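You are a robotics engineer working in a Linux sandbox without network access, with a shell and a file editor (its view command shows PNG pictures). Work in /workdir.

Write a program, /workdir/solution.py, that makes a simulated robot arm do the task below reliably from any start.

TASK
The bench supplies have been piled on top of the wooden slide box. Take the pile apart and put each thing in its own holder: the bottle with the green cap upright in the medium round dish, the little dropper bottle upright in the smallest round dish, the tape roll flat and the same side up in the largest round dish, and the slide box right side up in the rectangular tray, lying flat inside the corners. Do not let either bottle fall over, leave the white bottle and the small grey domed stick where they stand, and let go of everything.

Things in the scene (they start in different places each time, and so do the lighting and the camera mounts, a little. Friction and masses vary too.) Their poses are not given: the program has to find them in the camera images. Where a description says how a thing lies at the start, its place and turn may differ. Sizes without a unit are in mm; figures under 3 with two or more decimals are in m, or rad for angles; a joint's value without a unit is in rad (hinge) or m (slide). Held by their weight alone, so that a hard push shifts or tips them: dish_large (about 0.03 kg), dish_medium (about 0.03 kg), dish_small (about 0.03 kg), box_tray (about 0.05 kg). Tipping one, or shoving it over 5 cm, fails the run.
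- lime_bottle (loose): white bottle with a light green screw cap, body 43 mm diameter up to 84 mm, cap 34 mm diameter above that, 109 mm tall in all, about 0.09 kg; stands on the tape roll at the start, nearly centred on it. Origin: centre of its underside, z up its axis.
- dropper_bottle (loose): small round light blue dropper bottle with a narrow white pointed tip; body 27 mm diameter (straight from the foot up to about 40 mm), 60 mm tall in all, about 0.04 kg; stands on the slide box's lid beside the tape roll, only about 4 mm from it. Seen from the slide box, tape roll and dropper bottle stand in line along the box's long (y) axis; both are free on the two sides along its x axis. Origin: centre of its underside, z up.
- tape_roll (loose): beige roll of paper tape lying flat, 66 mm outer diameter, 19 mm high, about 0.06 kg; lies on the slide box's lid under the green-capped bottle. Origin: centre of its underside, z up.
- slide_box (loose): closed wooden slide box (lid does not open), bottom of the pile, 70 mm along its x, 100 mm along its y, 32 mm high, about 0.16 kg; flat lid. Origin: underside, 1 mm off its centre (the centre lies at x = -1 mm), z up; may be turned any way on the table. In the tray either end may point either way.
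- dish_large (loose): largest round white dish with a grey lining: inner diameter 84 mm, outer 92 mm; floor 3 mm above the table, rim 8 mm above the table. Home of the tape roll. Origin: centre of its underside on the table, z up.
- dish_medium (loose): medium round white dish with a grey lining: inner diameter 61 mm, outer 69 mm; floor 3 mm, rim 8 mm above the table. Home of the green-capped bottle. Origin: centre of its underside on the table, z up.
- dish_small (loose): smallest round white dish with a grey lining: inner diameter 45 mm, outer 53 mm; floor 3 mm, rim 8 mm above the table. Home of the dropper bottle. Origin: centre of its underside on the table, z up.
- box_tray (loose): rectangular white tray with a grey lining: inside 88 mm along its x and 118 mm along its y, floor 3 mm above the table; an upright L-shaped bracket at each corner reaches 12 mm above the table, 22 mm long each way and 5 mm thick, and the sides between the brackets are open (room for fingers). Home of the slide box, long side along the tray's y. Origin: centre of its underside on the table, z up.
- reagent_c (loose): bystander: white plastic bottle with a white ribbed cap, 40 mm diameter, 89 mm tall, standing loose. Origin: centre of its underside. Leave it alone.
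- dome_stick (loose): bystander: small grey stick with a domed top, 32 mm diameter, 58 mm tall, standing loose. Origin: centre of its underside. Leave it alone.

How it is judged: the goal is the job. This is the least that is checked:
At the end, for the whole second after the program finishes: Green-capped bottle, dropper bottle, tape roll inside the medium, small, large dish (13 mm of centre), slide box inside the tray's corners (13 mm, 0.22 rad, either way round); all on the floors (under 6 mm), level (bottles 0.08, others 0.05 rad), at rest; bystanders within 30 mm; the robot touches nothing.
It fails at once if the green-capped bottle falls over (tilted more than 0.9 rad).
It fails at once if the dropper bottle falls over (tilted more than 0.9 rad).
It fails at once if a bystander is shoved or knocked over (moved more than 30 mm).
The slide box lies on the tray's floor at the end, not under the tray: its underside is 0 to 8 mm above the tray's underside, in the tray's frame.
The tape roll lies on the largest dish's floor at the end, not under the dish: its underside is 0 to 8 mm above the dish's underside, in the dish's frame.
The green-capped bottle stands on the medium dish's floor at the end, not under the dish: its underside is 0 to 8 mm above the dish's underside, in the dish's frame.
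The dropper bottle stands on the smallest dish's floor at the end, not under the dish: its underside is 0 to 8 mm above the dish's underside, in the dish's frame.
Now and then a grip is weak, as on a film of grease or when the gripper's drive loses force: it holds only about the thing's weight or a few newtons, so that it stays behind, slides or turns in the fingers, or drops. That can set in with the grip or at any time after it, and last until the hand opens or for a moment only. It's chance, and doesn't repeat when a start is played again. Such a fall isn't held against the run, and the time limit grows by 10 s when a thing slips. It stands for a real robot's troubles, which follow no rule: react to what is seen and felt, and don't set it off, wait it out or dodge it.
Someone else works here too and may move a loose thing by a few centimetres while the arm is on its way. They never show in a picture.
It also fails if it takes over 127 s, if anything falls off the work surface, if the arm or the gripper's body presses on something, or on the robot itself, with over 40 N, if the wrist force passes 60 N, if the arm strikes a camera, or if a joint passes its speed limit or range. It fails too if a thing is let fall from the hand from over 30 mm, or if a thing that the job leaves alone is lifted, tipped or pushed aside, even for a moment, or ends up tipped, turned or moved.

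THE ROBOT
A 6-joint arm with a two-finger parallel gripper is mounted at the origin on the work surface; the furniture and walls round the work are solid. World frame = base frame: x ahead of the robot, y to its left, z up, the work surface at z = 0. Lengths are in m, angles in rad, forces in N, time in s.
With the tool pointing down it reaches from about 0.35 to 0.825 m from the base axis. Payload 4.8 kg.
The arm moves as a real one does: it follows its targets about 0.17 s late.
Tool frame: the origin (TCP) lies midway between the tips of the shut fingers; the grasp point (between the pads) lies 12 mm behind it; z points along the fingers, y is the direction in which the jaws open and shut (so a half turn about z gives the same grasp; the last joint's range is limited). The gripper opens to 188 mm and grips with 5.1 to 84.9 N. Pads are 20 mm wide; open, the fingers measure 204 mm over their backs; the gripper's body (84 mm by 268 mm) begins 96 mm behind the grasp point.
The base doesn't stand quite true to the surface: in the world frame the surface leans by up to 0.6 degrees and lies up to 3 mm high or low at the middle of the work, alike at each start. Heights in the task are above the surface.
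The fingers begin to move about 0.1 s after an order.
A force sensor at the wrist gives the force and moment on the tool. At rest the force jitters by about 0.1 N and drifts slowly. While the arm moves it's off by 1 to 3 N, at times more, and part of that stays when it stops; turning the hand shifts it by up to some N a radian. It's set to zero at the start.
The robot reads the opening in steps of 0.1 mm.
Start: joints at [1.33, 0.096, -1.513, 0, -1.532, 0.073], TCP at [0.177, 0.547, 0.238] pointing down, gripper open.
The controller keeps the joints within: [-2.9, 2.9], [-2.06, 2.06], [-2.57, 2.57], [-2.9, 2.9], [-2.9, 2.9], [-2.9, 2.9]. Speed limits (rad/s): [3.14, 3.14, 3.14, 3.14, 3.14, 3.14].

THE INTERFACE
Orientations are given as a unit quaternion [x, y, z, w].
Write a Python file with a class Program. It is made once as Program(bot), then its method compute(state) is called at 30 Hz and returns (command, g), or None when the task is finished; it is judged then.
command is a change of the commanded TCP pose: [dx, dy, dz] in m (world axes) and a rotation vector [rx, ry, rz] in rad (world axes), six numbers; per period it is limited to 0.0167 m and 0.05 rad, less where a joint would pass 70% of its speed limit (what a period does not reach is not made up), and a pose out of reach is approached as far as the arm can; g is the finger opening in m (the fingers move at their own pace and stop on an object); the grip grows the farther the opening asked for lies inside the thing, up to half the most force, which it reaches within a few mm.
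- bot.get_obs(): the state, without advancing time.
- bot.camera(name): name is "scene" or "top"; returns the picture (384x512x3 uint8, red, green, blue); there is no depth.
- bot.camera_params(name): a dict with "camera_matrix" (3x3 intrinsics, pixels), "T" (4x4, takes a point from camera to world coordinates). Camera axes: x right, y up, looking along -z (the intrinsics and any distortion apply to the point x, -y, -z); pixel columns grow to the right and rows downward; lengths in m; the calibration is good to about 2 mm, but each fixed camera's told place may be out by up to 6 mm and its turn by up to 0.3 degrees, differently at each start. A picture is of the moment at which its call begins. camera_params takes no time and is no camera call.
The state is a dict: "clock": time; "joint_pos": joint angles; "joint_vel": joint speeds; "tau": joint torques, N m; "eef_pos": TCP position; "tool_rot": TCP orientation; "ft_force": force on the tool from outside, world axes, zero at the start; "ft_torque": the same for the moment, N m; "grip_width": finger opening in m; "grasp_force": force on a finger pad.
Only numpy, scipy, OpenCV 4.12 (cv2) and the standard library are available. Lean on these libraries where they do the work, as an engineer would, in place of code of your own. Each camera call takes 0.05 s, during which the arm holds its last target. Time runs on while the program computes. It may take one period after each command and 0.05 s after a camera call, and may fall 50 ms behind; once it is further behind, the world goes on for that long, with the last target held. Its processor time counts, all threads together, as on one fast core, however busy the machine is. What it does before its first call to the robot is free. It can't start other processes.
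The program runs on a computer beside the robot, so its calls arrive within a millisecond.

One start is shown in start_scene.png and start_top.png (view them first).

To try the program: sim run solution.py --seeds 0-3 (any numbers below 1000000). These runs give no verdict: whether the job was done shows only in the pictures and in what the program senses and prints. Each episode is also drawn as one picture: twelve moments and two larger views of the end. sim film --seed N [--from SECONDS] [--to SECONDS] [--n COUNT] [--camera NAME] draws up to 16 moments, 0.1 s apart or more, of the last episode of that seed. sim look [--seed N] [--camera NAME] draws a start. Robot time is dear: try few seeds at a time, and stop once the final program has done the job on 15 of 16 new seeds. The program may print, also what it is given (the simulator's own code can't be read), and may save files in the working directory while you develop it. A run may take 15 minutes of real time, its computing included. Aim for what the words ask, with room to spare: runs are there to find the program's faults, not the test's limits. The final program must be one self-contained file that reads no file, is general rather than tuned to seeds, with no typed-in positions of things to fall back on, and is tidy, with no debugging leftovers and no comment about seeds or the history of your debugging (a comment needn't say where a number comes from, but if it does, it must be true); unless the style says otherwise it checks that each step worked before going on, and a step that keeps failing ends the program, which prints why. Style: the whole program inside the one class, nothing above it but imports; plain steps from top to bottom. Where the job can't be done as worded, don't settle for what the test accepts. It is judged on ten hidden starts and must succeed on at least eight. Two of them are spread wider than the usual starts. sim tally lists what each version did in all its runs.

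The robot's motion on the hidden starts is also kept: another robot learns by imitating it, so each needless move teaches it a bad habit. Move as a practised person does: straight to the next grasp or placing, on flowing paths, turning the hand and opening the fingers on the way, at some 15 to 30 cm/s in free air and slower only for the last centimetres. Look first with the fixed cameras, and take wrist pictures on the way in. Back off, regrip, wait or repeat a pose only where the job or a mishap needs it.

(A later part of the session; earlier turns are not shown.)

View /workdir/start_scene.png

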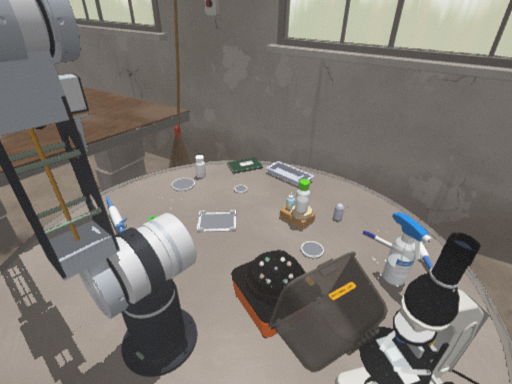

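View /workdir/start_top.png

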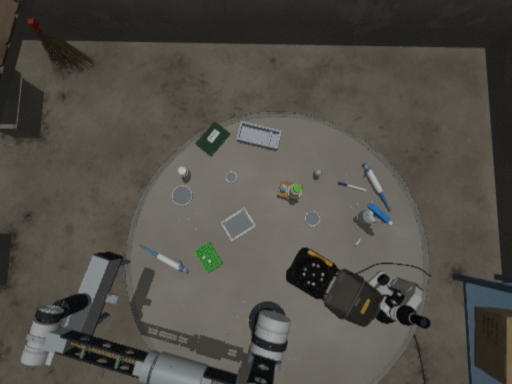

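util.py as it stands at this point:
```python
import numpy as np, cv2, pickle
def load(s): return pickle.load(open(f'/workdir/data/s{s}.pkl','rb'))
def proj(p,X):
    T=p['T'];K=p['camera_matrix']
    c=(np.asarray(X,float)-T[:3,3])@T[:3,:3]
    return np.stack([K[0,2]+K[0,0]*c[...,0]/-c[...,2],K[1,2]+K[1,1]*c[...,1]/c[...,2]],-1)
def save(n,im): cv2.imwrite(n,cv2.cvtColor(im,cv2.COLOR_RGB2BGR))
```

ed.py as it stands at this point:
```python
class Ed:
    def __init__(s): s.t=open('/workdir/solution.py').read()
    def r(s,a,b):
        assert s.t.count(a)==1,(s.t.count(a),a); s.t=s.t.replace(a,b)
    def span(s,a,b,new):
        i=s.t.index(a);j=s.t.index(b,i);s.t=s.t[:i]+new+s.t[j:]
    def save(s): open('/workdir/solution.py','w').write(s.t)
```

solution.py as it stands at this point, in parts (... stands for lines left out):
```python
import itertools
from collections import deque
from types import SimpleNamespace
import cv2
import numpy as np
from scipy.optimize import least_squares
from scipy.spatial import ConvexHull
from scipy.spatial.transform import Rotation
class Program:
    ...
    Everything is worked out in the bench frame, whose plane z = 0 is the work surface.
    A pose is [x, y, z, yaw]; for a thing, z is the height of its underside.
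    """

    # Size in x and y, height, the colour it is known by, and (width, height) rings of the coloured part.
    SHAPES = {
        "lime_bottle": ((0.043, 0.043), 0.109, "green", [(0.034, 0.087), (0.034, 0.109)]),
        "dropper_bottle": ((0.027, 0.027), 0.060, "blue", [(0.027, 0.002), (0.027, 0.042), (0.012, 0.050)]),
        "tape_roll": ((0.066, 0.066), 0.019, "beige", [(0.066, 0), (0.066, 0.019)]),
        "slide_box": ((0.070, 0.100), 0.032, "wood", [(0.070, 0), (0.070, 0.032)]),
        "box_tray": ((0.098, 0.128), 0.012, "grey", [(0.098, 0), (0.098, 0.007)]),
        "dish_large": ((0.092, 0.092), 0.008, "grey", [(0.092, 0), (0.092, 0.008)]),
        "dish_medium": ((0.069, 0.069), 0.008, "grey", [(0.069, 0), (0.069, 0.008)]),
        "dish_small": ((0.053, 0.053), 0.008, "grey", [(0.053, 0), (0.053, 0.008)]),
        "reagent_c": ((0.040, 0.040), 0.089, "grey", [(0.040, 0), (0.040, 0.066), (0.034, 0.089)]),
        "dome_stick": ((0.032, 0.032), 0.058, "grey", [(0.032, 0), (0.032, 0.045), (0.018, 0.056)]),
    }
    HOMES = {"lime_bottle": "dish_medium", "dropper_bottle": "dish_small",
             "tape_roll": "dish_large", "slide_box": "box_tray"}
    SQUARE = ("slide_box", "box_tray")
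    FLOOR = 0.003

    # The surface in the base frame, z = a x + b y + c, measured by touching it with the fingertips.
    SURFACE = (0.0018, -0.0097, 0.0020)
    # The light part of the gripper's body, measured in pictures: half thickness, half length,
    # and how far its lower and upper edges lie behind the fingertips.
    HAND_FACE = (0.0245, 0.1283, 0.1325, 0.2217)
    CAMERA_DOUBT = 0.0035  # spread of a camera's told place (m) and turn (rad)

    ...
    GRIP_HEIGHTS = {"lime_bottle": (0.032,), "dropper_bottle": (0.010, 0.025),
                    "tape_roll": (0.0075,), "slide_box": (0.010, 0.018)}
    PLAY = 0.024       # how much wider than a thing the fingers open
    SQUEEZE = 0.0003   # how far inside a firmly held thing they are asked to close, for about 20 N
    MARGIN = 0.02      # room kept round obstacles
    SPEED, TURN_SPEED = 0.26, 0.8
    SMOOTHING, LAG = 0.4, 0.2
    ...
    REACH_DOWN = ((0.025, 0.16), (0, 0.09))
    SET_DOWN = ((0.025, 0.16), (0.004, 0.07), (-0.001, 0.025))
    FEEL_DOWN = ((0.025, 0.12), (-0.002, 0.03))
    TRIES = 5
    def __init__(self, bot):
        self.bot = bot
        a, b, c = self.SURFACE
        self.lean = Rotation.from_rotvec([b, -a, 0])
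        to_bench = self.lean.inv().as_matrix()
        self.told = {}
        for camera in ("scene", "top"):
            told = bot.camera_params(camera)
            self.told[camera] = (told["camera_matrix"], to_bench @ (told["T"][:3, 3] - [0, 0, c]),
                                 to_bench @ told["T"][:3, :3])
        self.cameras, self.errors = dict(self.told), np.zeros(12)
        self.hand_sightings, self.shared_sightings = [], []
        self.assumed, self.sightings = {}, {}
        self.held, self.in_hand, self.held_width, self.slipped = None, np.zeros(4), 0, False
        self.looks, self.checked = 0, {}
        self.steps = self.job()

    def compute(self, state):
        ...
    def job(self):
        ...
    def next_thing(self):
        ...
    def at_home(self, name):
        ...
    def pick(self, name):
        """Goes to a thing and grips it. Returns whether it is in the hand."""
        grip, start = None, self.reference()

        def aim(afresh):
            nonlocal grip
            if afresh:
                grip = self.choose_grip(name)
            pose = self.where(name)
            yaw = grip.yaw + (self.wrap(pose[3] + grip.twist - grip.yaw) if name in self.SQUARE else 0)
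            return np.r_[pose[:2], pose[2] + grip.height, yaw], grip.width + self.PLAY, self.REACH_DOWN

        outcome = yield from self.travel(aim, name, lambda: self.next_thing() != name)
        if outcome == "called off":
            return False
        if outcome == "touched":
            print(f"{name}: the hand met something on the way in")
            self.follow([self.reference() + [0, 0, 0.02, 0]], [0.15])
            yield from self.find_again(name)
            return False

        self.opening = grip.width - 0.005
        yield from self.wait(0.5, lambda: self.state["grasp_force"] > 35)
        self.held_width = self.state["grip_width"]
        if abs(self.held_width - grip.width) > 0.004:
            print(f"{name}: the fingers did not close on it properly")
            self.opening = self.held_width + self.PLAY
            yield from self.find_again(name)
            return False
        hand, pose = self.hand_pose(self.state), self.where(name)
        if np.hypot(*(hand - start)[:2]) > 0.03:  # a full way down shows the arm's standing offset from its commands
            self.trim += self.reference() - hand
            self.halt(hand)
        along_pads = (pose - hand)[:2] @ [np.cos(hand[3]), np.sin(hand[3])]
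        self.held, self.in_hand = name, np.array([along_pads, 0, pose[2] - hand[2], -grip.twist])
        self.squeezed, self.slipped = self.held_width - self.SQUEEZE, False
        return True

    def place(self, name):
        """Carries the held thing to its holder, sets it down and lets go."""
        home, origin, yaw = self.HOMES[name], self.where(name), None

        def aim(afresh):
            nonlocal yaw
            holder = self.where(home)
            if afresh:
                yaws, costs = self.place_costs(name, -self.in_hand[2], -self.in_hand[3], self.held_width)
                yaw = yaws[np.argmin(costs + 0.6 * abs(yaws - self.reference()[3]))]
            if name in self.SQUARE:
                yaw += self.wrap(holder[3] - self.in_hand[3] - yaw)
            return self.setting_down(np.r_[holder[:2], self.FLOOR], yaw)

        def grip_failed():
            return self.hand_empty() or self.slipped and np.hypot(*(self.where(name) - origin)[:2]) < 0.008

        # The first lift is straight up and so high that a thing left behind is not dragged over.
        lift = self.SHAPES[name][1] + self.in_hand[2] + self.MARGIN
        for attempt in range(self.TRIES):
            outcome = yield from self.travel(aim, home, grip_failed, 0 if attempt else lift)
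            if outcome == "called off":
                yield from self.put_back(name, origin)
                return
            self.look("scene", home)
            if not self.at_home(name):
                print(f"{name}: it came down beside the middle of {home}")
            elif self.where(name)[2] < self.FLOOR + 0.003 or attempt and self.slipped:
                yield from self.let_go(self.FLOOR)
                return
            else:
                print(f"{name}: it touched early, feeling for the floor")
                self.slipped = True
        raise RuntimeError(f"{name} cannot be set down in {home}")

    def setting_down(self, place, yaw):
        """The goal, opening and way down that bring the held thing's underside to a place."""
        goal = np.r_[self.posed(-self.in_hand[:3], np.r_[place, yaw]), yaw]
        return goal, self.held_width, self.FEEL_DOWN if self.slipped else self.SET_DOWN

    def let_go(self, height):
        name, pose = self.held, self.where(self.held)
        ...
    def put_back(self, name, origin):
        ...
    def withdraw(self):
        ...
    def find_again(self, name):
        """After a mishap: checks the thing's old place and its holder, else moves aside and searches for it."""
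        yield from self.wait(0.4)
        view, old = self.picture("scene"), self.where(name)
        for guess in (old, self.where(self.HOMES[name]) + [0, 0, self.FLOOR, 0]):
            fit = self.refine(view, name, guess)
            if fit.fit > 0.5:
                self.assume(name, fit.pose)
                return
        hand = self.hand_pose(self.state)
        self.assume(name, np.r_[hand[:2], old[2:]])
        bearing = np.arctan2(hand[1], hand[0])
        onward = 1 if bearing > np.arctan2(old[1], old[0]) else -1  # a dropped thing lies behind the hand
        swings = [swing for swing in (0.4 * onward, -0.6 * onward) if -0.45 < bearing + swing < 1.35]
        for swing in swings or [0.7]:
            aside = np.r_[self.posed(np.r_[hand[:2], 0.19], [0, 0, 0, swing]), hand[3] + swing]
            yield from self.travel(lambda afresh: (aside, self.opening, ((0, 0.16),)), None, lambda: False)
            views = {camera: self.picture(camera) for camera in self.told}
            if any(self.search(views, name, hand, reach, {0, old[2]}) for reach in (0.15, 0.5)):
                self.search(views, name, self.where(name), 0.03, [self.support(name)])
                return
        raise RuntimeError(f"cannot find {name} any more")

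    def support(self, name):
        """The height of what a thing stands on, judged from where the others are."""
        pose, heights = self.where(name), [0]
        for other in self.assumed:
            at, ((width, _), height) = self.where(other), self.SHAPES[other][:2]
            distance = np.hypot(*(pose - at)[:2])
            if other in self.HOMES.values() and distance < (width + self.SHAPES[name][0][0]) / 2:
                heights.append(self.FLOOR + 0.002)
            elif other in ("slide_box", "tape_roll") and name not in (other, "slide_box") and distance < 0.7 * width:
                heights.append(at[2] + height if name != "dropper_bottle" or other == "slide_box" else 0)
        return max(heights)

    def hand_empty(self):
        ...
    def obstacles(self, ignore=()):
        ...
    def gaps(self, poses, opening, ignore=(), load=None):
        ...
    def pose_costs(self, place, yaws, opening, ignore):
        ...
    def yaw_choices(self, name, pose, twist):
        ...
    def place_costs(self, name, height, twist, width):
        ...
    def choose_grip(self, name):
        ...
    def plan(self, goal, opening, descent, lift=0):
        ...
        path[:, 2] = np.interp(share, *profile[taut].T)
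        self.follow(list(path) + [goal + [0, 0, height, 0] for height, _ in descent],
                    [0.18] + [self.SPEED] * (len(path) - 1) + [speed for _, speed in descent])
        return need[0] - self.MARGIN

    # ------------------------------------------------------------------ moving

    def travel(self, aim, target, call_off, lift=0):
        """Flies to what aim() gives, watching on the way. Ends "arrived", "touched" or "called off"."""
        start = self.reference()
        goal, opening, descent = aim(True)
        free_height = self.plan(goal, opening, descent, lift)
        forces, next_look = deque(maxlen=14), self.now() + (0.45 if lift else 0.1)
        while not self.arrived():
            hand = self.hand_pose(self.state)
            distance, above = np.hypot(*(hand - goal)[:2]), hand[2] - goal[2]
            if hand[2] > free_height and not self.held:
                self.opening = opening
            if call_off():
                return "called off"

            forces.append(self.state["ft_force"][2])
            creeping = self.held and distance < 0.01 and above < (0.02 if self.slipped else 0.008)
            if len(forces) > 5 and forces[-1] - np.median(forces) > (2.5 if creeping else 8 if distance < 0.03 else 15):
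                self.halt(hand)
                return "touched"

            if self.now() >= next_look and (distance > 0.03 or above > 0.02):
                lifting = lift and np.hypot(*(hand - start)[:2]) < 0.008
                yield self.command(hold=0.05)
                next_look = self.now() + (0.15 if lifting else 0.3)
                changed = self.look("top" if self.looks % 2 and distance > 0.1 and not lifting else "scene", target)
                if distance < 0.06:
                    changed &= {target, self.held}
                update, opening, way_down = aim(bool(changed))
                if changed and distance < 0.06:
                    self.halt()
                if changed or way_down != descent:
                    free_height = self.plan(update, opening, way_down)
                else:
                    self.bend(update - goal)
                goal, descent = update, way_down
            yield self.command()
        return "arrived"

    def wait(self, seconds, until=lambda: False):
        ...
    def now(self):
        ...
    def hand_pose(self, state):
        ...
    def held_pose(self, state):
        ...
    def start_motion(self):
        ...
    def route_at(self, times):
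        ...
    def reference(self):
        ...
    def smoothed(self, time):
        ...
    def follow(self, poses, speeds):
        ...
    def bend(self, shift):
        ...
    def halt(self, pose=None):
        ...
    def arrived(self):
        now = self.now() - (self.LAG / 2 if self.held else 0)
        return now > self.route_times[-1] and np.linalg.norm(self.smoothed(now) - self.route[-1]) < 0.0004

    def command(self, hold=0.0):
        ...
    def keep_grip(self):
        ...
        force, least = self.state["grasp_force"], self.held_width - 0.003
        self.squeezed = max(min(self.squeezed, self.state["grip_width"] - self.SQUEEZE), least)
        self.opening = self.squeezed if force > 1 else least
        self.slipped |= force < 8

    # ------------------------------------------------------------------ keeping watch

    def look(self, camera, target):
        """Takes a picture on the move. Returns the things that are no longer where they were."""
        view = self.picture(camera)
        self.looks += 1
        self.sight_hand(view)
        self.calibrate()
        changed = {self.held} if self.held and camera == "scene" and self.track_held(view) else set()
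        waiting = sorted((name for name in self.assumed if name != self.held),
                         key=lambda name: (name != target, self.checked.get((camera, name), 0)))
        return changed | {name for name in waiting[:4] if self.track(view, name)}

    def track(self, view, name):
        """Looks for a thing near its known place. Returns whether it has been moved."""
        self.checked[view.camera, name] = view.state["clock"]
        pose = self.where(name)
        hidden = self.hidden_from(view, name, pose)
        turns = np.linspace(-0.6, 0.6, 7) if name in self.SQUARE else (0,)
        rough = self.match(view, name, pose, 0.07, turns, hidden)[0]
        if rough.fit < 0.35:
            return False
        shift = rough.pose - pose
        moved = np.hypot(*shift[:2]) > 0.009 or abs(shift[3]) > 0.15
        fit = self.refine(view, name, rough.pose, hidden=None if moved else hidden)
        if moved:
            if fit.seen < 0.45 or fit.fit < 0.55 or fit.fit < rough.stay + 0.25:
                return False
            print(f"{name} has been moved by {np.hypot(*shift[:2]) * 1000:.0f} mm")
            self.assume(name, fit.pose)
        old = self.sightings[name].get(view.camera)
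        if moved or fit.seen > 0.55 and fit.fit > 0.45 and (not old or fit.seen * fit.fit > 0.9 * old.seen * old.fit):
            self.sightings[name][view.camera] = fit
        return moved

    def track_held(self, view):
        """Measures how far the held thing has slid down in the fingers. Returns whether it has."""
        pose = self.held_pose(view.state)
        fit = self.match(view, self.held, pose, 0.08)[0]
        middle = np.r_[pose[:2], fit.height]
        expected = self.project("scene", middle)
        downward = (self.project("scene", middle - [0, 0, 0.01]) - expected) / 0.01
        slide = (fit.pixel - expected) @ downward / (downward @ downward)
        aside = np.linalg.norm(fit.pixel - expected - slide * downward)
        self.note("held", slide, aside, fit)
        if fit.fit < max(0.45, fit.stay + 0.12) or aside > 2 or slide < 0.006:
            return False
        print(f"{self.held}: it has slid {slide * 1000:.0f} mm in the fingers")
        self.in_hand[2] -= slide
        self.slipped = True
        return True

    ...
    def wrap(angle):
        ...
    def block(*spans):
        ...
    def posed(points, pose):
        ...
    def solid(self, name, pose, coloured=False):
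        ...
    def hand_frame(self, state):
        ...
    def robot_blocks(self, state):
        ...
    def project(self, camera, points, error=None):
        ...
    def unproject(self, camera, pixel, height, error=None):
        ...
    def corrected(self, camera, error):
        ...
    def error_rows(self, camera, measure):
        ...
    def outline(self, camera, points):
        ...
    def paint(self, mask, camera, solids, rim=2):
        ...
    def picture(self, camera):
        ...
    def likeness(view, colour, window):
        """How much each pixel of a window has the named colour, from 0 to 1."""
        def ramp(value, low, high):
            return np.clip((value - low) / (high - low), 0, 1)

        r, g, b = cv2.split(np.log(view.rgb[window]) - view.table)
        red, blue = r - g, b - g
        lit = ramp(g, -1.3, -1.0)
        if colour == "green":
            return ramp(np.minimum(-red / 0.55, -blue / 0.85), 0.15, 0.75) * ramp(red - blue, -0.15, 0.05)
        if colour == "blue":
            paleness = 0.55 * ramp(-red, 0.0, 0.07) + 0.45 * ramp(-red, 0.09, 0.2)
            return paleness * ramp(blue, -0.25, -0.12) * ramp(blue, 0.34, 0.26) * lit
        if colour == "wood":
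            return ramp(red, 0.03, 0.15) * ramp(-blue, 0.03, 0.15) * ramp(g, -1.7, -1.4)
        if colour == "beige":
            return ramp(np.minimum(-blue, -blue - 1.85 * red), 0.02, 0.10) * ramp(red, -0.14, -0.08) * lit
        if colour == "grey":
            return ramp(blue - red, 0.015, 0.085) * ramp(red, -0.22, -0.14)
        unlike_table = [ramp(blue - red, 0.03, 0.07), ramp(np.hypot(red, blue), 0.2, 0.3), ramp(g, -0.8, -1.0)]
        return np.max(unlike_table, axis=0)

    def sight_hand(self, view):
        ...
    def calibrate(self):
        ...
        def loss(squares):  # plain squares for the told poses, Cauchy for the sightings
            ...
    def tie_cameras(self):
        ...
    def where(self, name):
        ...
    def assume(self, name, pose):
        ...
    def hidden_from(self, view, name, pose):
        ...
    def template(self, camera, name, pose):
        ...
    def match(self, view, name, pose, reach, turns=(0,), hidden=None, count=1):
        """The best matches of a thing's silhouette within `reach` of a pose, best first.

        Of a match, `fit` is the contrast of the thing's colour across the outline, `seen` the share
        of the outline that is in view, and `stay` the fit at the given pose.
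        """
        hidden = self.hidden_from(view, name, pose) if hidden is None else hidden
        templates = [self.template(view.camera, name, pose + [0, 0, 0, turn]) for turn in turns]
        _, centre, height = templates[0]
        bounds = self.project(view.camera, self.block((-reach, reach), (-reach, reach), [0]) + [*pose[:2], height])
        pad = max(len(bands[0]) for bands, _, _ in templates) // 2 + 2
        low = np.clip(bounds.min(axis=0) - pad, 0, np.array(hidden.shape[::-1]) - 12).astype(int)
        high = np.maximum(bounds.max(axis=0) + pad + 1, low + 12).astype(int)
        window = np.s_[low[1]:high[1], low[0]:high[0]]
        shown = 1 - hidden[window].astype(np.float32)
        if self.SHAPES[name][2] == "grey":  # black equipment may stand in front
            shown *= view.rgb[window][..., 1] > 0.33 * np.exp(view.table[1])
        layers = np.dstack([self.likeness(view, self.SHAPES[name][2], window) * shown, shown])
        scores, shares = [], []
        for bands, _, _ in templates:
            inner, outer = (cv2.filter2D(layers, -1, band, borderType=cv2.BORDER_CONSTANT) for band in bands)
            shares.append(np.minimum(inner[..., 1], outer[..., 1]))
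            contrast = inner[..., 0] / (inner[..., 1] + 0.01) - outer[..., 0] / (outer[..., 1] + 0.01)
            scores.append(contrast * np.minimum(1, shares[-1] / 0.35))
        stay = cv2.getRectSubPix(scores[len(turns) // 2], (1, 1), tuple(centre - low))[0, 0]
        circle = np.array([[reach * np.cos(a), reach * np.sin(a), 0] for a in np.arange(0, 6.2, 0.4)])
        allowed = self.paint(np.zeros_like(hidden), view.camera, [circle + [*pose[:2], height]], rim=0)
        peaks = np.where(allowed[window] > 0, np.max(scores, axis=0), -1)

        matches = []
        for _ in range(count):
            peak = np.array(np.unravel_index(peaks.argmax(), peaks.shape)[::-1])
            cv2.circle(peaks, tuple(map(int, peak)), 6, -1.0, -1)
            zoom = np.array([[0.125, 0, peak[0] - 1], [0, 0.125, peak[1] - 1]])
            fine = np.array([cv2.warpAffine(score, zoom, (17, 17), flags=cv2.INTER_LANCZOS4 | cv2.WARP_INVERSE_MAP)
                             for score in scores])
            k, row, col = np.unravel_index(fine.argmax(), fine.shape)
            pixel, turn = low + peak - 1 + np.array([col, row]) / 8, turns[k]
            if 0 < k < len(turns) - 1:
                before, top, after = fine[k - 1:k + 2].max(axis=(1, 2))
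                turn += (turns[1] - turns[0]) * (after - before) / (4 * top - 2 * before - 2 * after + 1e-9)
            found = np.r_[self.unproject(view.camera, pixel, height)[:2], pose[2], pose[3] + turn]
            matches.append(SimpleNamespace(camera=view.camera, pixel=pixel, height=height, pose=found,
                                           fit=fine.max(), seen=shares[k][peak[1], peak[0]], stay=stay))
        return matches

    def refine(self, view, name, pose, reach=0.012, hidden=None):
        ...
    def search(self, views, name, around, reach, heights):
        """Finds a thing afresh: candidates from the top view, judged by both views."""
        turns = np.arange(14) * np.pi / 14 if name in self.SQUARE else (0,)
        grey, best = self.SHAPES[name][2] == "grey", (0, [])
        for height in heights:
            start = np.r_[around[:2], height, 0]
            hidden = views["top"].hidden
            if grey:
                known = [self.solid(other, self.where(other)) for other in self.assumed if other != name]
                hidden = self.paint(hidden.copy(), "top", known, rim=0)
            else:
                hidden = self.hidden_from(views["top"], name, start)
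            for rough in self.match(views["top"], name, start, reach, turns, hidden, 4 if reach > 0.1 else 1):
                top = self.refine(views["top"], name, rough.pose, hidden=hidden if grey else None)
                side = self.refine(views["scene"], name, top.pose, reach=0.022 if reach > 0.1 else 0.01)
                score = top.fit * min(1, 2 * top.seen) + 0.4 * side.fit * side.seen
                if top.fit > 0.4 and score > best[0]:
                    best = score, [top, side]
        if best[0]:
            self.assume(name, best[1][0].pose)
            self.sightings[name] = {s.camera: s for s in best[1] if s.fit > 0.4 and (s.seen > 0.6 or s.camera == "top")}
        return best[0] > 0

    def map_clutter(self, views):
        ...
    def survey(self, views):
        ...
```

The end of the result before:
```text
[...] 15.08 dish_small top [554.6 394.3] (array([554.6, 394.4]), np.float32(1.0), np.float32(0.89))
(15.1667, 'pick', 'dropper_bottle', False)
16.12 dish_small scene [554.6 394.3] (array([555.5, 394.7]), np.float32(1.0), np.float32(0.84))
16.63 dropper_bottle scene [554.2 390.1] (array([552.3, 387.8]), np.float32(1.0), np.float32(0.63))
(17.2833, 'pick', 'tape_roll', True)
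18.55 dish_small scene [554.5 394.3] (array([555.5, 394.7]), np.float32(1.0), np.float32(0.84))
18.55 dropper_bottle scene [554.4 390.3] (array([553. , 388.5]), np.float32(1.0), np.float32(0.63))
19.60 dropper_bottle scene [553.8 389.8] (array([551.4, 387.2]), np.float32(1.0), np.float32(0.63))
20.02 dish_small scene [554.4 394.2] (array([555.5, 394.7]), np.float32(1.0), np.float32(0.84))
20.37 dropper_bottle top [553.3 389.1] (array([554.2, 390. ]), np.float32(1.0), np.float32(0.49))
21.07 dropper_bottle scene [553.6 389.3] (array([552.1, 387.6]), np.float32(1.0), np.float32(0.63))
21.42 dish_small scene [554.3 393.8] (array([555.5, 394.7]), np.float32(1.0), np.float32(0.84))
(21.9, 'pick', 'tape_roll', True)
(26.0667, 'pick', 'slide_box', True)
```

```bash
cd /workdir; cat > replay.py <<'E'
from util import *
import glob
cv2.setNumThreads(1)
exec(open('solution.py').read())
class B:
    def __init__(s,d): s.d=d
    def camera_params(s,c): return s.d['p'][c]
    def get_obs(s): return s.v['st']
    def camera(s,c): return s.v['rgb']
def frames(key,cls=None):
    d=pickle.load(open(f'data/r{key}.pkl','rb'));b=B(d);P=(cls or Program)(b);P.sent=np.zeros(4)
    for v in d['V'][2:]:
        b.v=v;P.cameras=v['cams'];P.held=v['held'];P.in_hand=v['in_hand'].copy();P.state=v['st']
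        for n,p in v['poses'].items(): P.assume(n,p)
        yield P,v
KEYS=[53732,31534,42440,29743,79854,62883,99633,91299,51162,88787,28280,60380,98836,3966,54008,2859]
E
cat > t4.py <<'E'
from replay import *
import sys
def ramp(v,a,b): return np.clip((v-a)/(b-a),0,1)
def mk(w):
    class Q(Program):
        @staticmethod
        def likeness(view,colour,window):
            if w is None: return Program.likeness(view,colour,window)
            r,g,b=cv2.split(np.log(view.rgb[window])-view.table);red,blue=r-g,b-g
            strict=ramp(-red-.6*blue,.05,.13)*ramp(-red,0.0,.06)
            return np.maximum(strict,w*ramp(-red,0,.06))*ramp(blue,-.4,-.3)*ramp(blue,.34,.26)*ramp(g,-1.1,-.8)
    return Q
for w in (None,0,.3):
  R={}
  for k in KEYS:
    for P,v in frames(k,mk(w)):
        p=P.where('dropper_bottle');n='dropper_bottle'
        if P.held==n: tag='held';ref=p
        elif p[2]<.01: tag='dish';ref=P.where('dish_small')
        else:
            tag='pile';bx=P.where('slide_box');t=P.where('tape_roll');u=np.array([-np.sin(bx[3]),np.cos(bx[3])]);u*=np.sign(u@(p-t)[:2]);ref=t[:2]+.0505*u
        if P.held==n and v['cam']=='top': continue
        f=P.refine(P.picture(v['cam']),n,np.r_[ref[:2],p[2],0])
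        if f.seen>(.55 if tag!='held' else .3):
            e=(f.pose[:2]-ref[:2])*1e3;s=ref[:2]-P.cameras[v['cam']][1][:2];s/=np.linalg.norm(s)
            R.setdefault((tag,v['cam']),[]).append([e@s,e@[-s[1],s[0]],f.fit])
  print('w',w)
  for k in sorted(R): a=np.array(R[k]);print(' ',k,len(a),a.mean(0).round(2),a.std(0).round(2),np.percentile(abs(a[:,:2]),95,axis=0).round(1),np.percentile(a[:,2],5).round(2))
E
OMP_NUM_THREADS=1 OPENBLAS_NUM_THREADS=1 python3 t4.py
```

```text
w None
  ('dish', 'scene') 292 [-5.29 -0.23  0.51] [3.18 2.06 0.08] [10.6  3.3] 0.37
  ('dish', 'top') 115 [1.46 0.02 0.46] [1.57 1.79 0.04] [3.4 3. ] 0.39
  ('held', 'scene') 75 [-3.39 -1.47  0.54] [4.93 4.52 0.12] [12.2 11.2] 0.34
  ('pile', 'scene') 255 [-4.33  0.24  0.61] [6.09 2.72 0.13] [16.7  5.4] 0.44
  ('pile', 'top') 89 [-2.48  0.17  0.63] [2.52 1.52 0.05] [6.8 2.8] 0.52
w 0
  ('dish', 'scene') 290 [-3.86 -0.31  0.61] [3.92 1.77 0.07] [15.   3.2] 0.49
  ('dish', 'top') 113 [0.4  0.15 0.58] [1.52 1.48 0.06] [3.3 2.6] 0.48
  ('held', 'scene') 72 [-2.12 -0.75  0.58] [5.41 4.08 0.11] [17.7 10.6] 0.36
  ('pile', 'scene') 255 [-6.84  0.22  0.58] [8.4  2.84 0.12] [19.3  5.4] 0.38
  ('pile', 'top') 86 [-1.39 -0.1   0.48] [3.02 1.55 0.05] [4.8 2.7] 0.4
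w 0.3
  ('dish', 'scene') 290 [-2.77 -0.28  0.55] [3.44 1.86 0.07] [6.  3.3] 0.43
  ('dish', 'top') 115 [1.27 0.12 0.46] [1.47 1.69 0.04] [3.2 3.1] 0.4
  ('held', 'scene') 72 [-1.87 -1.16  0.55] [4.63 3.74 0.11] [9.1 9. ] 0.33
  ('pile', 'scene') 255 [-4.59  0.27  0.59] [6.82 2.83 0.12] [19.2  5.4] 0.37
  ('pile', 'top') 88 [-1.8   0.1   0.54] [2.65 1.51 0.05] [5.7 3. ] 0.45
```

```bash
cd /workdir; cat > t5.py <<'E'
s=open('t4.py').read();exec(s[:s.index('for w in')])
tiles=[];n='dropper_bottle'
for k in KEYS:
    got={'pile':[],'dish':[]}
    for P,v in frames(k,mk(.3)):
        if v['cam']=='top' or P.held==n: continue
        p=P.where(n)
        if p[2]<.01: tag='dish';ref=P.where('dish_small')
        else:
            tag='pile';bx=P.where('slide_box');t=P.where('tape_roll');u=np.array([-np.sin(bx[3]),np.cos(bx[3])]);u*=np.sign(u@(p-t)[:2]);ref=t[:2]+.0505*u
        view=P.picture('scene');pose=np.r_[ref[:2],p[2],0];f=P.refine(view,n,pose)
        if f.seen<.55: continue
        o=np.round(f.pixel).astype(int)-15;w=np.s_[o[1]:o[1]+30,o[0]:o[0]+30]
        im=np.hstack([cv2.resize(x,None,fx=5,fy=5,interpolation=0) for x in (v['rgb'][w],(np.dstack([P.likeness(view,'blue',w)]*2+[P.hidden_from(view,n,pose)[w]])*255).astype(np.uint8))])
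        for q,c in((pose,(0,255,0)),(f.pose,(255,0,0))): cv2.polylines(im,[(((P.outline('scene',P.solid(n,q,True))-o)*5+2)*16).astype(np.int32)],True,c,1,cv2.LINE_AA,4)
        e=np.hypot(*(f.pose-pose)[:2])*1e3;cv2.putText(im,'%d %.0f f%.2f'%(k,e,f.fit),(2,12),0,.4,(255,255,0));got[tag].append((e,im))
    for tag in got: 
        g=sorted(got[tag],key=lambda x:x[0]);tiles.append(g[int(len(g)*.7)][1] if g else np.zeros((150,300,3),np.uint8))
tiles+=[tiles[0]*0]*(-len(tiles)%6)
save('h.png',np.vstack([np.hstack(tiles[i:i+6]) for i in range(0,len(tiles),6)]))
E
OMP_NUM_THREADS=1 OPENBLAS_NUM_THREADS=1 python3 t5.py
```

View /workdir/h.png

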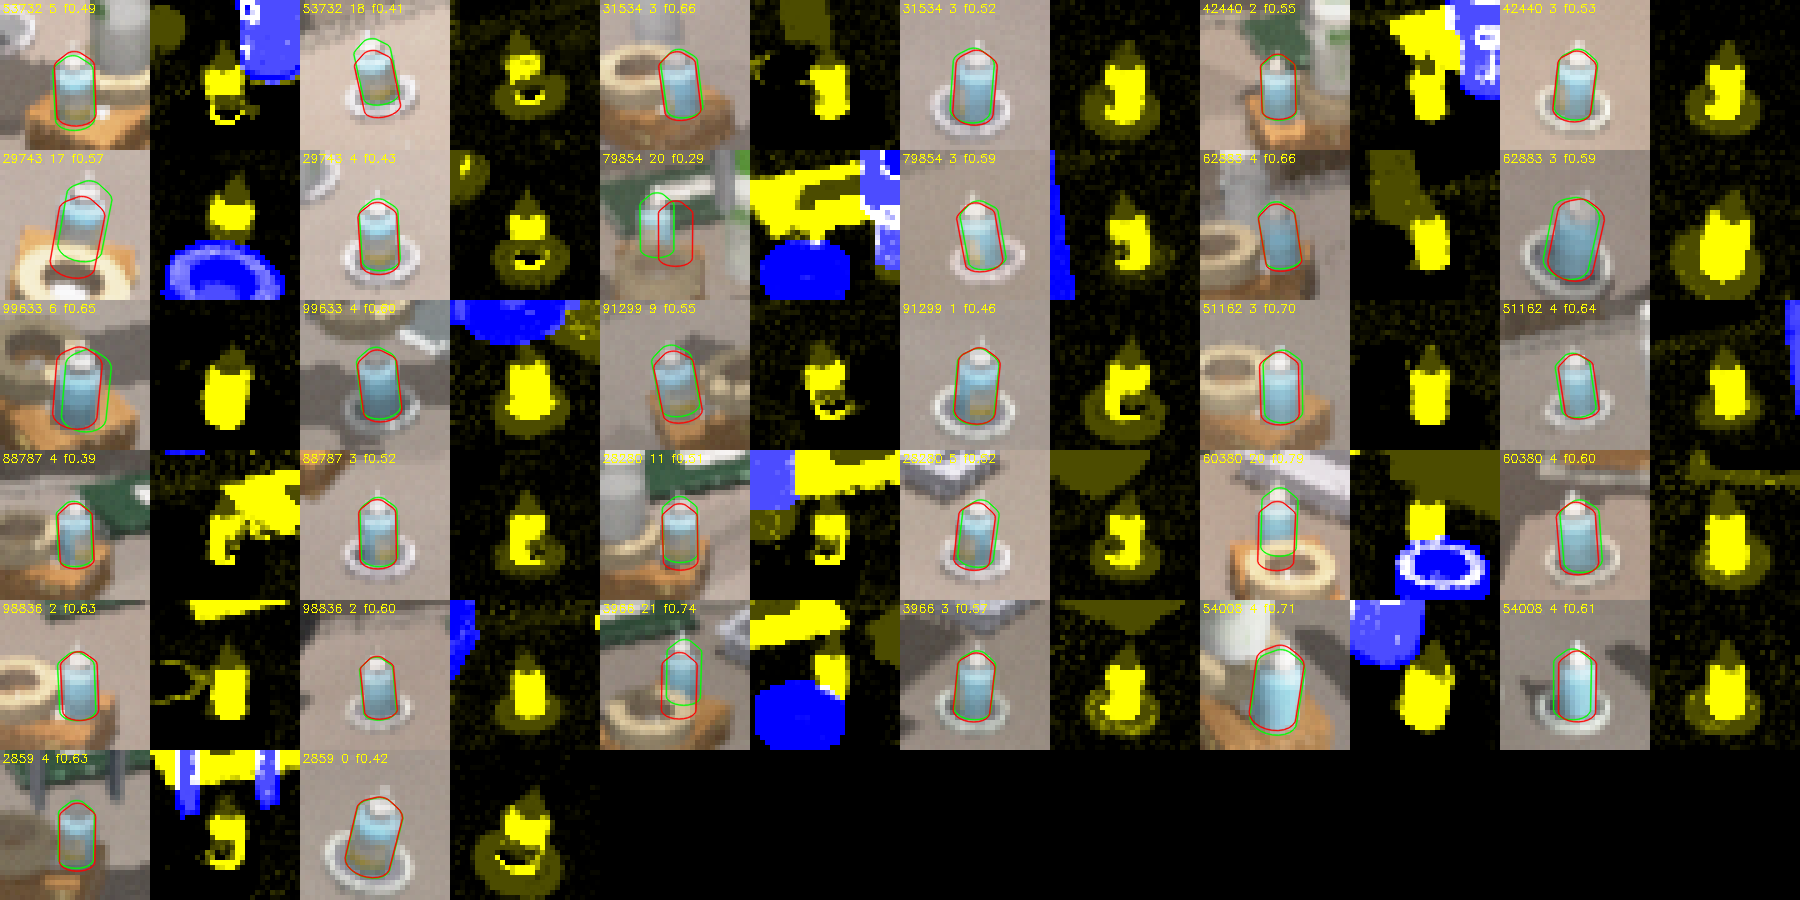

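```bash
cd /workdir; sed -i 's/\*ramp(blue,-.4,-.3)\*/*ramp(red+blue,-.36,-.26)*/; s/^for w in (None,0,.3):/for w,rings in ((0,[(.027,0),(.027,.04)]),(.3,[(.027,0),(.027,.04)]),(0,[(.026,0.001),(.026,.037),(.02,.041)]),(.3,[(.026,0.001),(.026,.037),(.02,.041)])):\n  Program.SHAPES["dropper_bottle"]=Program.SHAPES["dropper_bottle"][:3]+(rings,)/' t4.py; OMP_NUM_THREADS=1 OPENBLAS_NUM_THREADS=1 python3 t4.py
```

```text
w 0
  ('dish', 'scene') 291 [-3.11 -0.27  0.63] [4.23 1.79 0.07] [11.4  3.1] 0.5
  ('dish', 'top') 114 [0.9  0.14 0.58] [1.32 1.5  0.06] [2.5 2.9] 0.49
  ('held', 'scene') 69 [ 0.63 -0.38  0.62] [5.17 2.66 0.11] [7.4 5.7] 0.42
  ('pile', 'scene') 242 [-2.76  0.43  0.61] [6.86 2.09 0.1 ] [14.1  5.2] 0.47
  ('pile', 'top') 86 [-1.28 -0.16  0.49] [2.99 1.59 0.05] [4.5 2.7] 0.43
w 0.3
  ('dish', 'scene') 291 [-1.69 -0.23  0.55] [4.38 1.9  0.07] [10.9  3.2] 0.42
  ('dish', 'top') 114 [1.65 0.12 0.47] [1.32 1.66 0.03] [3.4 2.9] 0.42
  ('held', 'scene') 73 [ 0.86 -0.71  0.57] [4.77 3.36 0.1 ] [8.3 8.5] 0.39
  ('pile', 'scene') 242 [-0.63  0.48  0.62] [5.95 2.07 0.1 ] [13.6  5.2] 0.48
  ('pile', 'top') 88 [-1.66 -0.04  0.54] [2.89 1.51 0.04] [5.7 2.8] 0.47
w 0
  ('dish', 'scene') 291 [-2.37 -0.28  0.7 ] [1.72 1.78 0.07] [5.4 3.1] 0.55
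  ('dish', 'top') 113 [0.48 0.15 0.59] [1.32 1.49 0.05] [2.6 2.7] 0.51
  ('held', 'scene') 74 [-1.12 -0.69  0.66] [3.59 2.8  0.12] [6.8 8. ] 0.46
  ('pile', 'scene') 245 [-3.27  0.45  0.66] [5.12 2.   0.1 ] [11.8  5.1] 0.51
  ('pile', 'top') 86 [-1.66 -0.08  0.51] [2.55 1.54 0.05] [5.  2.8] 0.43
w 0.3
  ('dish', 'scene') 291 [-1.33 -0.27  0.59] [2.24 1.85 0.08] [4.6 3.3] 0.44
  ('dish', 'top') 115 [1.25 0.11 0.46] [1.58 1.69 0.03] [3.7 3. ] 0.41
  ('held', 'scene') 75 [-1.1  -0.88  0.6 ] [3.55 3.1  0.11] [6.7 8.1] 0.42
  ('pile', 'scene') 245 [-1.9   0.48  0.66] [4.79 1.99 0.1 ] [10.9  5.2] 0.5
  ('pile', 'top') 88 [-1.86  0.03  0.57] [2.52 1.53 0.04] [5.3 2.8] 0.49
```

```bash
cd /workdir; python3 - <<'E'
from ed import Ed
e=Ed()
e.r("[(0.027, 0.002), (0.027, 0.042), (0.012, 0.050)]","[(0.026, 0), (0.026, 0.036), (0.020, 0.040)]")
e.span("            paleness =","        if colour == \"wood\"","""            pale = ramp(-red, 0, 0.06) * np.maximum(ramp(-red - 0.6 * blue, 0.05, 0.13), 0.2)  # white counts a little
            return pale * ramp(red + blue, -0.36, -0.26) * ramp(blue, 0.34, 0.26) * ramp(g, -1.1, -0.8)
""")
e.r("        lit = ramp(g, -1.3, -1.0)\n","")
e.r("ramp(red, -0.14, -0.08) * lit","ramp(red, -0.14, -0.08) * ramp(g, -1.3, -1)")
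e.r("    FLOOR = 0.003\n","""    FLOOR = 0.003
    PATCHY = {"dropper_bottle": 0.78, "tape_roll": 0.85}  # things whose colour gives less than full contrast
""")
e.r("np.minimum(1, shares[-1] / 0.35))","np.minimum(1, shares[-1] / 0.35) / self.PATCHY.get(name, 1))")
# no calling off a pick
e.r("""yield from self.travel(aim, name, lambda: self.next_thing() != name)
        if outcome == "called off":
            return False
""","""yield from self.travel(aim, name)
""")
e.r("def travel(self, aim, target, call_off, lift=0):","def travel(self, aim, target=None, call_off=lambda: False, lift=0):")
e.r("if hand[2] > free_height and not self.held:","if not self.held and min(hand[2], self.smoothed(self.now())[2]) > free_height:")
e.span("        for attempt in range(self.TRIES):\n            outcome","    def setting_down",'''        for attempt in range(self.TRIES):
            outcome = yield from self.travel(aim, home, grip_failed, 0 if attempt else lift)
            if outcome == "called off":
                yield from self.put_back(name, origin)
                return
            early, landed = outcome == "touched" and self.where(name)[2] > self.FLOOR + 0.0025, self.now()
            self.look("scene", home)
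            if early and not self.slipped and self.confirmed.get(home, 0) < landed:
                print(f"{name}: it touched early and {home} is hidden, moving aside to see it")
                views = yield from self.look_from_aside(self.hand_pose(self.state), None)
                self.track(views["top"], home)
                self.slipped = True
            elif not self.at_home(name):
                print(f"{name}: it came down beside the middle of {home}")
            elif early and self.bot.get_obs()["ft_force"][2] < self.rest_force + 1.5 and not self.slipped:
                print(f"{name}: the touch did not last, feeling for the floor")
                self.slipped = True
            else:
                yield from self.let_go(self.FLOOR)
                return
        raise RuntimeError(f"{name} cannot be set down in {home}")

''')
e.span("        bearing = np.arctan2(hand[1], hand[0])\n        onward","    def support(",'''        onward = np.sign(old[0] * hand[1] - old[1] * hand[0])  # a dropped thing lies behind the hand
        for side in (onward, -onward):
            views = yield from self.look_from_aside(hand, side)
            if any(self.search(views, name, hand, reach, {0, old[2]}) for reach in (0.15, 0.5)):
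                self.search(views, name, self.where(name), 0.03, [self.support(name)])
                return
        raise RuntimeError(f"cannot find {name} any more")

    def look_from_aside(self, spot, side):
        """Swings the arm out of the top camera's way to a spot, to the left (1) or right (-1) if it can."""
        bearing = np.arctan2(spot[1], spot[0])
        side = 1 if bearing < 0 else side or -1
        swing = 0.5 * side
        aside = np.r_[self.posed(np.r_[spot[:2], 0.19], [0, 0, 0, swing]), spot[3] + swing]
        yield from self.travel(lambda afresh: (aside, self.opening, ((0, 0.16),)))
        return {camera: self.picture(camera) for camera in self.told}

''')
e.r("self.look_from_aside(self.hand_pose(self.state), None)","self.look_from_aside(self.hand_pose(self.state), -1)")
e.r("if fit.fit > 0.5:\n                self.assume(name, fit.pose)","if fit.fit > 0.5:\n                self.assume(name, guess if np.hypot(*(fit.pose - guess)[:2]) < 0.006 else fit.pose)")
e.span("            forces.append(","                if distance < 0.06:",'''            forces.append(self.state["ft_force"][2])
            self.rest_force = np.median(forces)
            creeping = self.held and distance < 0.01 and above < (0.02 if self.slipped else 0.008)
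            if len(forces) > 5 and forces[-1] - self.rest_force > (2.5 if creeping else 8 if distance < 0.03 else 15):
                self.halt(hand)
                return "touched"

            if self.now() >= next_look and (distance > 0.03 or above > 0.02):
                camera, pause = self.choose_look(target, distance, lift and np.hypot(*(hand - start)[:2]) < 0.008)
                yield self.command(hold=0.05)
                next_look = self.now() + pause
                changed = self.look(camera, target)
''')
e.r("(self.LAG / 2 if self.held else 0)","(0.75 * self.LAG if self.held else 0)")
e.r("self.looks, self.checked = 0, {}","self.looks, self.checked, self.confirmed = 0, {}, {}")
e.r("    def look(self",'''    def choose_look(self, target, distance, lifting):
        """Which camera to use now, and how long until the next picture."""
        if lifting:
            return "scene", 0.15
        side_view = self.sightings[target].get("scene") if target in self.HOMES.values() else True
        if distance < 0.3 and not side_view:  # a holder that is hidden from the scene camera
            return ("top" if self.looks % 3 else "scene"), 0.15
        return ("top" if self.looks % 2 and distance > 0.1 else "scene"), 0.3

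    def look(self''')
e.r("""        waiting = sorted((name for name in self.assumed if name != self.held),
""","""        waiting = sorted((name for name in self.assumed if name != self.held and not self.covered(name)),
""")
e.span("    def track(","    def track_held",'''    def covered(self, name):
        """Whether something still stands on this part of the pile."""
        if name not in ("tape_roll", "slide_box"):
            return False
        pose = self.where(name)
        offsets = [self.where(other) - pose for other in self.HOMES if other != self.held]
        return any(off[2] > 0.015 and np.hypot(*off[:2]) < 0.04 for off in offsets)

    def track(self, view, name):
        """Looks for a thing near its known place. Returns whether it has been moved."""
        self.checked[view.camera, name] = view.state["clock"]
        pose = self.where(name)
        hidden = self.hidden_from(view, name, pose)
        turns = np.linspace(-0.6, 0.6, 7) if name in self.SQUARE else (0,)
        rough = self.match(view, name, pose, 0.07, turns, hidden)[0]
        if rough.fit < 0.35:
            return False
        shift = rough.pose - pose
        moved = np.hypot(*shift[:2]) > (0.009 if self.exact(view.camera, name) else 0.016) or abs(shift[3]) > 0.15
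        fit = self.refine(view, name, rough.pose, hidden=None if moved else hidden)
        if fit.seen < 0.35 or fit.fit < 0.5 or moved and fit.fit < max(0.6, rough.stay + 0.25):
            return False
        self.confirmed[name] = view.state["clock"]
        if moved:
            print(f"{name} has been moved by {np.hypot(*shift[:2]) * 1000:.0f} mm")
            self.assume(name, fit.pose)
        old = self.sightings[name].get(view.camera)
        if self.exact(view.camera, name) and fit.seen > 0.55 and (not old or fit.seen * fit.fit > 0.9 * old.seen * old.fit):
            self.sightings[name][view.camera] = fit
        return moved

    @staticmethod
    def exact(camera, name):
        """The dropper bottle's label blurs its foot, so the scene camera gives its distance only roughly."""
        return camera == "top" or name != "dropper_bottle"

''')
e.r("""            self.sightings[name] = {s.camera: s for s in best[1] if s.fit > 0.4 and (s.seen > 0.6 or s.camera == "top")}""","""            self.sightings[name] = {s.camera: s for s in best[1]
                                    if s.camera == "top" or s.fit > 0.5 and s.seen > 0.6 and self.exact(s.camera, name)}""")
e.save()
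E
cat > t6.py <<'E'
from replay import *
from collections import Counter
for k in KEYS:
    for P,v in frames(k):
        view=P.picture(v['cam']);T=v['st']['clock']
        import builtins
        globals()['print']=lambda *a:builtins.print(k,'%.2f'%T,v['cam'],*a)
        if P.held and v['cam']=='scene': P.note=lambda *a:0;P.track_held(view)
        for n in list(P.assumed):
            if n!=P.held and not P.covered(n): P.track(view,n)
E
export OMP_NUM_THREADS=1 OPENBLAS_NUM_THREADS=1; python3 t6.py; python3 tv.py | cut -c1-70
```

```text
tape_roll has been moved by 11 mm
lime_bottle: it has slid 7 mm in the fingers
dish_medium has been moved by 15 mm
dish_medium has been moved by 21 mm
dropper_bottle: it has slid 9 mm in the fingers
lime_bottle: it has slid 16 mm in the fingers
dropper_bottle: it has slid 35 mm in the fingers
dish_medium has been moved by 32 mm
tape_roll: it has slid 7 mm in the fingers
tape_roll has been moved by 26 mm
tape_roll has been moved by 20 mm
tape_roll: it has slid 22 mm in the fingers
slide_box: it has slid 16 mm in the fingers
lime_bottle: it has slid 32 mm in the fingers
lime_bottle has been moved by 20 mm
lime_bottle has been moved by 19 mm
lime_bottle has been moved by 19 mm
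dish_medium has been moved by 21 mm
dish_medium has been moved by 21 mm
dish_medium has been moved by 21 mm
dish_medium has been moved by 35 mm
dish_medium has been moved by 26 mm
dish_medium has been moved by 26 mm
dish_medium has been moved by 27 mm
dropper_bottle has been moved by 21 mm
dish_medium has been moved by 25 mm
dish_medium has been moved by 25 mm
dish_medium has been moved by 25 mm
0 0.53s lime_bo:78/90 tape_ro: dropper:60 slide_b:74 box_tra:90/84 dis
1 0.52s lime_bo:75/87 tape_ro: dropper:82 slide_b:82 box_tra:92/83 dis
2 0.51s lime_bo:78/92 tape_ro: dropper:69 slide_b:73/85 box_tra:89/77 
3 0.51s lime_bo:78/96 tape_ro: dropper:71 slide_b:78 box_tra:88/82 dis
4 0.51s lime_bo:76/87 tape_ro: dropper:65 slide_b:73/79 box_tra:89/82 
5 0.50s lime_bo:76/90 tape_ro: dropper:69 slide_b:78/87 box_tra:94/84 
6 0.51s lime_bo:74/89 tape_ro: dropper:64 slide_b:72/85 box_tra:87/85 
7 0.50s lime_bo:79/95 tape_ro: dropper:69 slide_b:84/80 box_tra:89/58 
8 0.51s lime_bo:75/92 tape_ro: dropper:68 slide_b:78/80 box_tra:86/78 
9 0.52s lime_bo:81/91 tape_ro: dropper:67 slide_b:84/86 box_tra:92/84 
10 cannot find dropper_bottle
11 0.51s lime_bo:76/92 tape_ro: dropper:78 slide_b:76/81 box_tra:90/82
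12 0.49s lime_bo:78/86 tape_ro: dropper:70 slide_b:79/82 box_tra:89/83
13 0.52s lime_bo:76/93 tape_ro: dropper:68 slide_b:73 box_tra:80/79 di
14 0.50s lime_bo:82/92 tape_ro: dropper:77 slide_b:79/85 box_tra:89/82
15 0.52s lime_bo:75/94 tape_ro: dropper:58 slide_b:69/85 box_tra:92/84
16 0.51s lime_bo:77/96 tape_ro: dropper:69 slide_b:79 box_tra:90/83 di
17 0.51s lime_bo:74/84 tape_ro: dropper:73 slide_b:76/87 box_tra:89/84
18 0.50s lime_bo:78/95 tape_ro: dropper:74 slide_b:74/77 box_tra:91/85
19 0.50s lime_bo:73/94 tape_ro: dropper:67 slide_b:75/86 box_tra:91/84
20 0.50s lime_bo:73/92 tape_ro: dropper:66 slide_b:74/85 box_tra:90/83
21 0.49s lime_bo:79/91 tape_ro: dropper:72 slide_b:78/61 box_tra:91/84
22 0.49s lime_bo:77/94 tape_ro: dropper:67 slide_b:75 box_tra:92/84 di
23 0.49s lime_bo:76/91 tape_ro: dropper:45 slide_b:80/86 box_tra:88/77
lime_bottle 23 [-0.8 -0.3  0. ] [1.1 0.4 0. ] [4.4 1.3 0. ]
box_tray 23 [-0.5 -0.4 -0.1] [0.8 0.6 0.5] [2.1 1.8 1.2]
dish_medium 20 [ 0.2 -0.1  0. ] [0.3 0.5 0. ] [0.8 1.  0. ]
dish_small 22 [0.7 0.3 0. ] [0.5 0.5 0. ] [1.7 1.3 0. ]
reagent_c 21 [1.2 0.3 0. ] [1.3 1.4 0. ] [3.7 2.7 0. ]
dome_stick 22 [0.3 0.3 0. ] [1.2 0.7 0. ] [2.6 1.5 0. ]
dish_large 21 [0.5 0.5 0. ] [1.  0.6 0. ] [3.3 2.2 0. ]
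slide_box 17 [ 1.7  0.8 -0.3] [1.1 0.9 2.5] [4.2 2.  6.8]
Traceback (most recent call last):
  File "/workdir/tv.py", line 25, in <module>
    for k in(0,1): save(f'h{k}.png',np.vstack([np.hstack(tiles[12*k+i*3:12*k+i*3+3]) for i in range(4)]))
                                    ~~~~~~~~~^^^^^^^^^^^^^^^^^^^^^^^^^^^^^^^^^^^^^^^^^^^^^^^^^^^^^^^^^^^
ValueError: all the input array dimensions except for the concatenation axis must match exactly, but along dimension 1, the array at index 0 has size 1800 and the array at index 3 has size 1200
```

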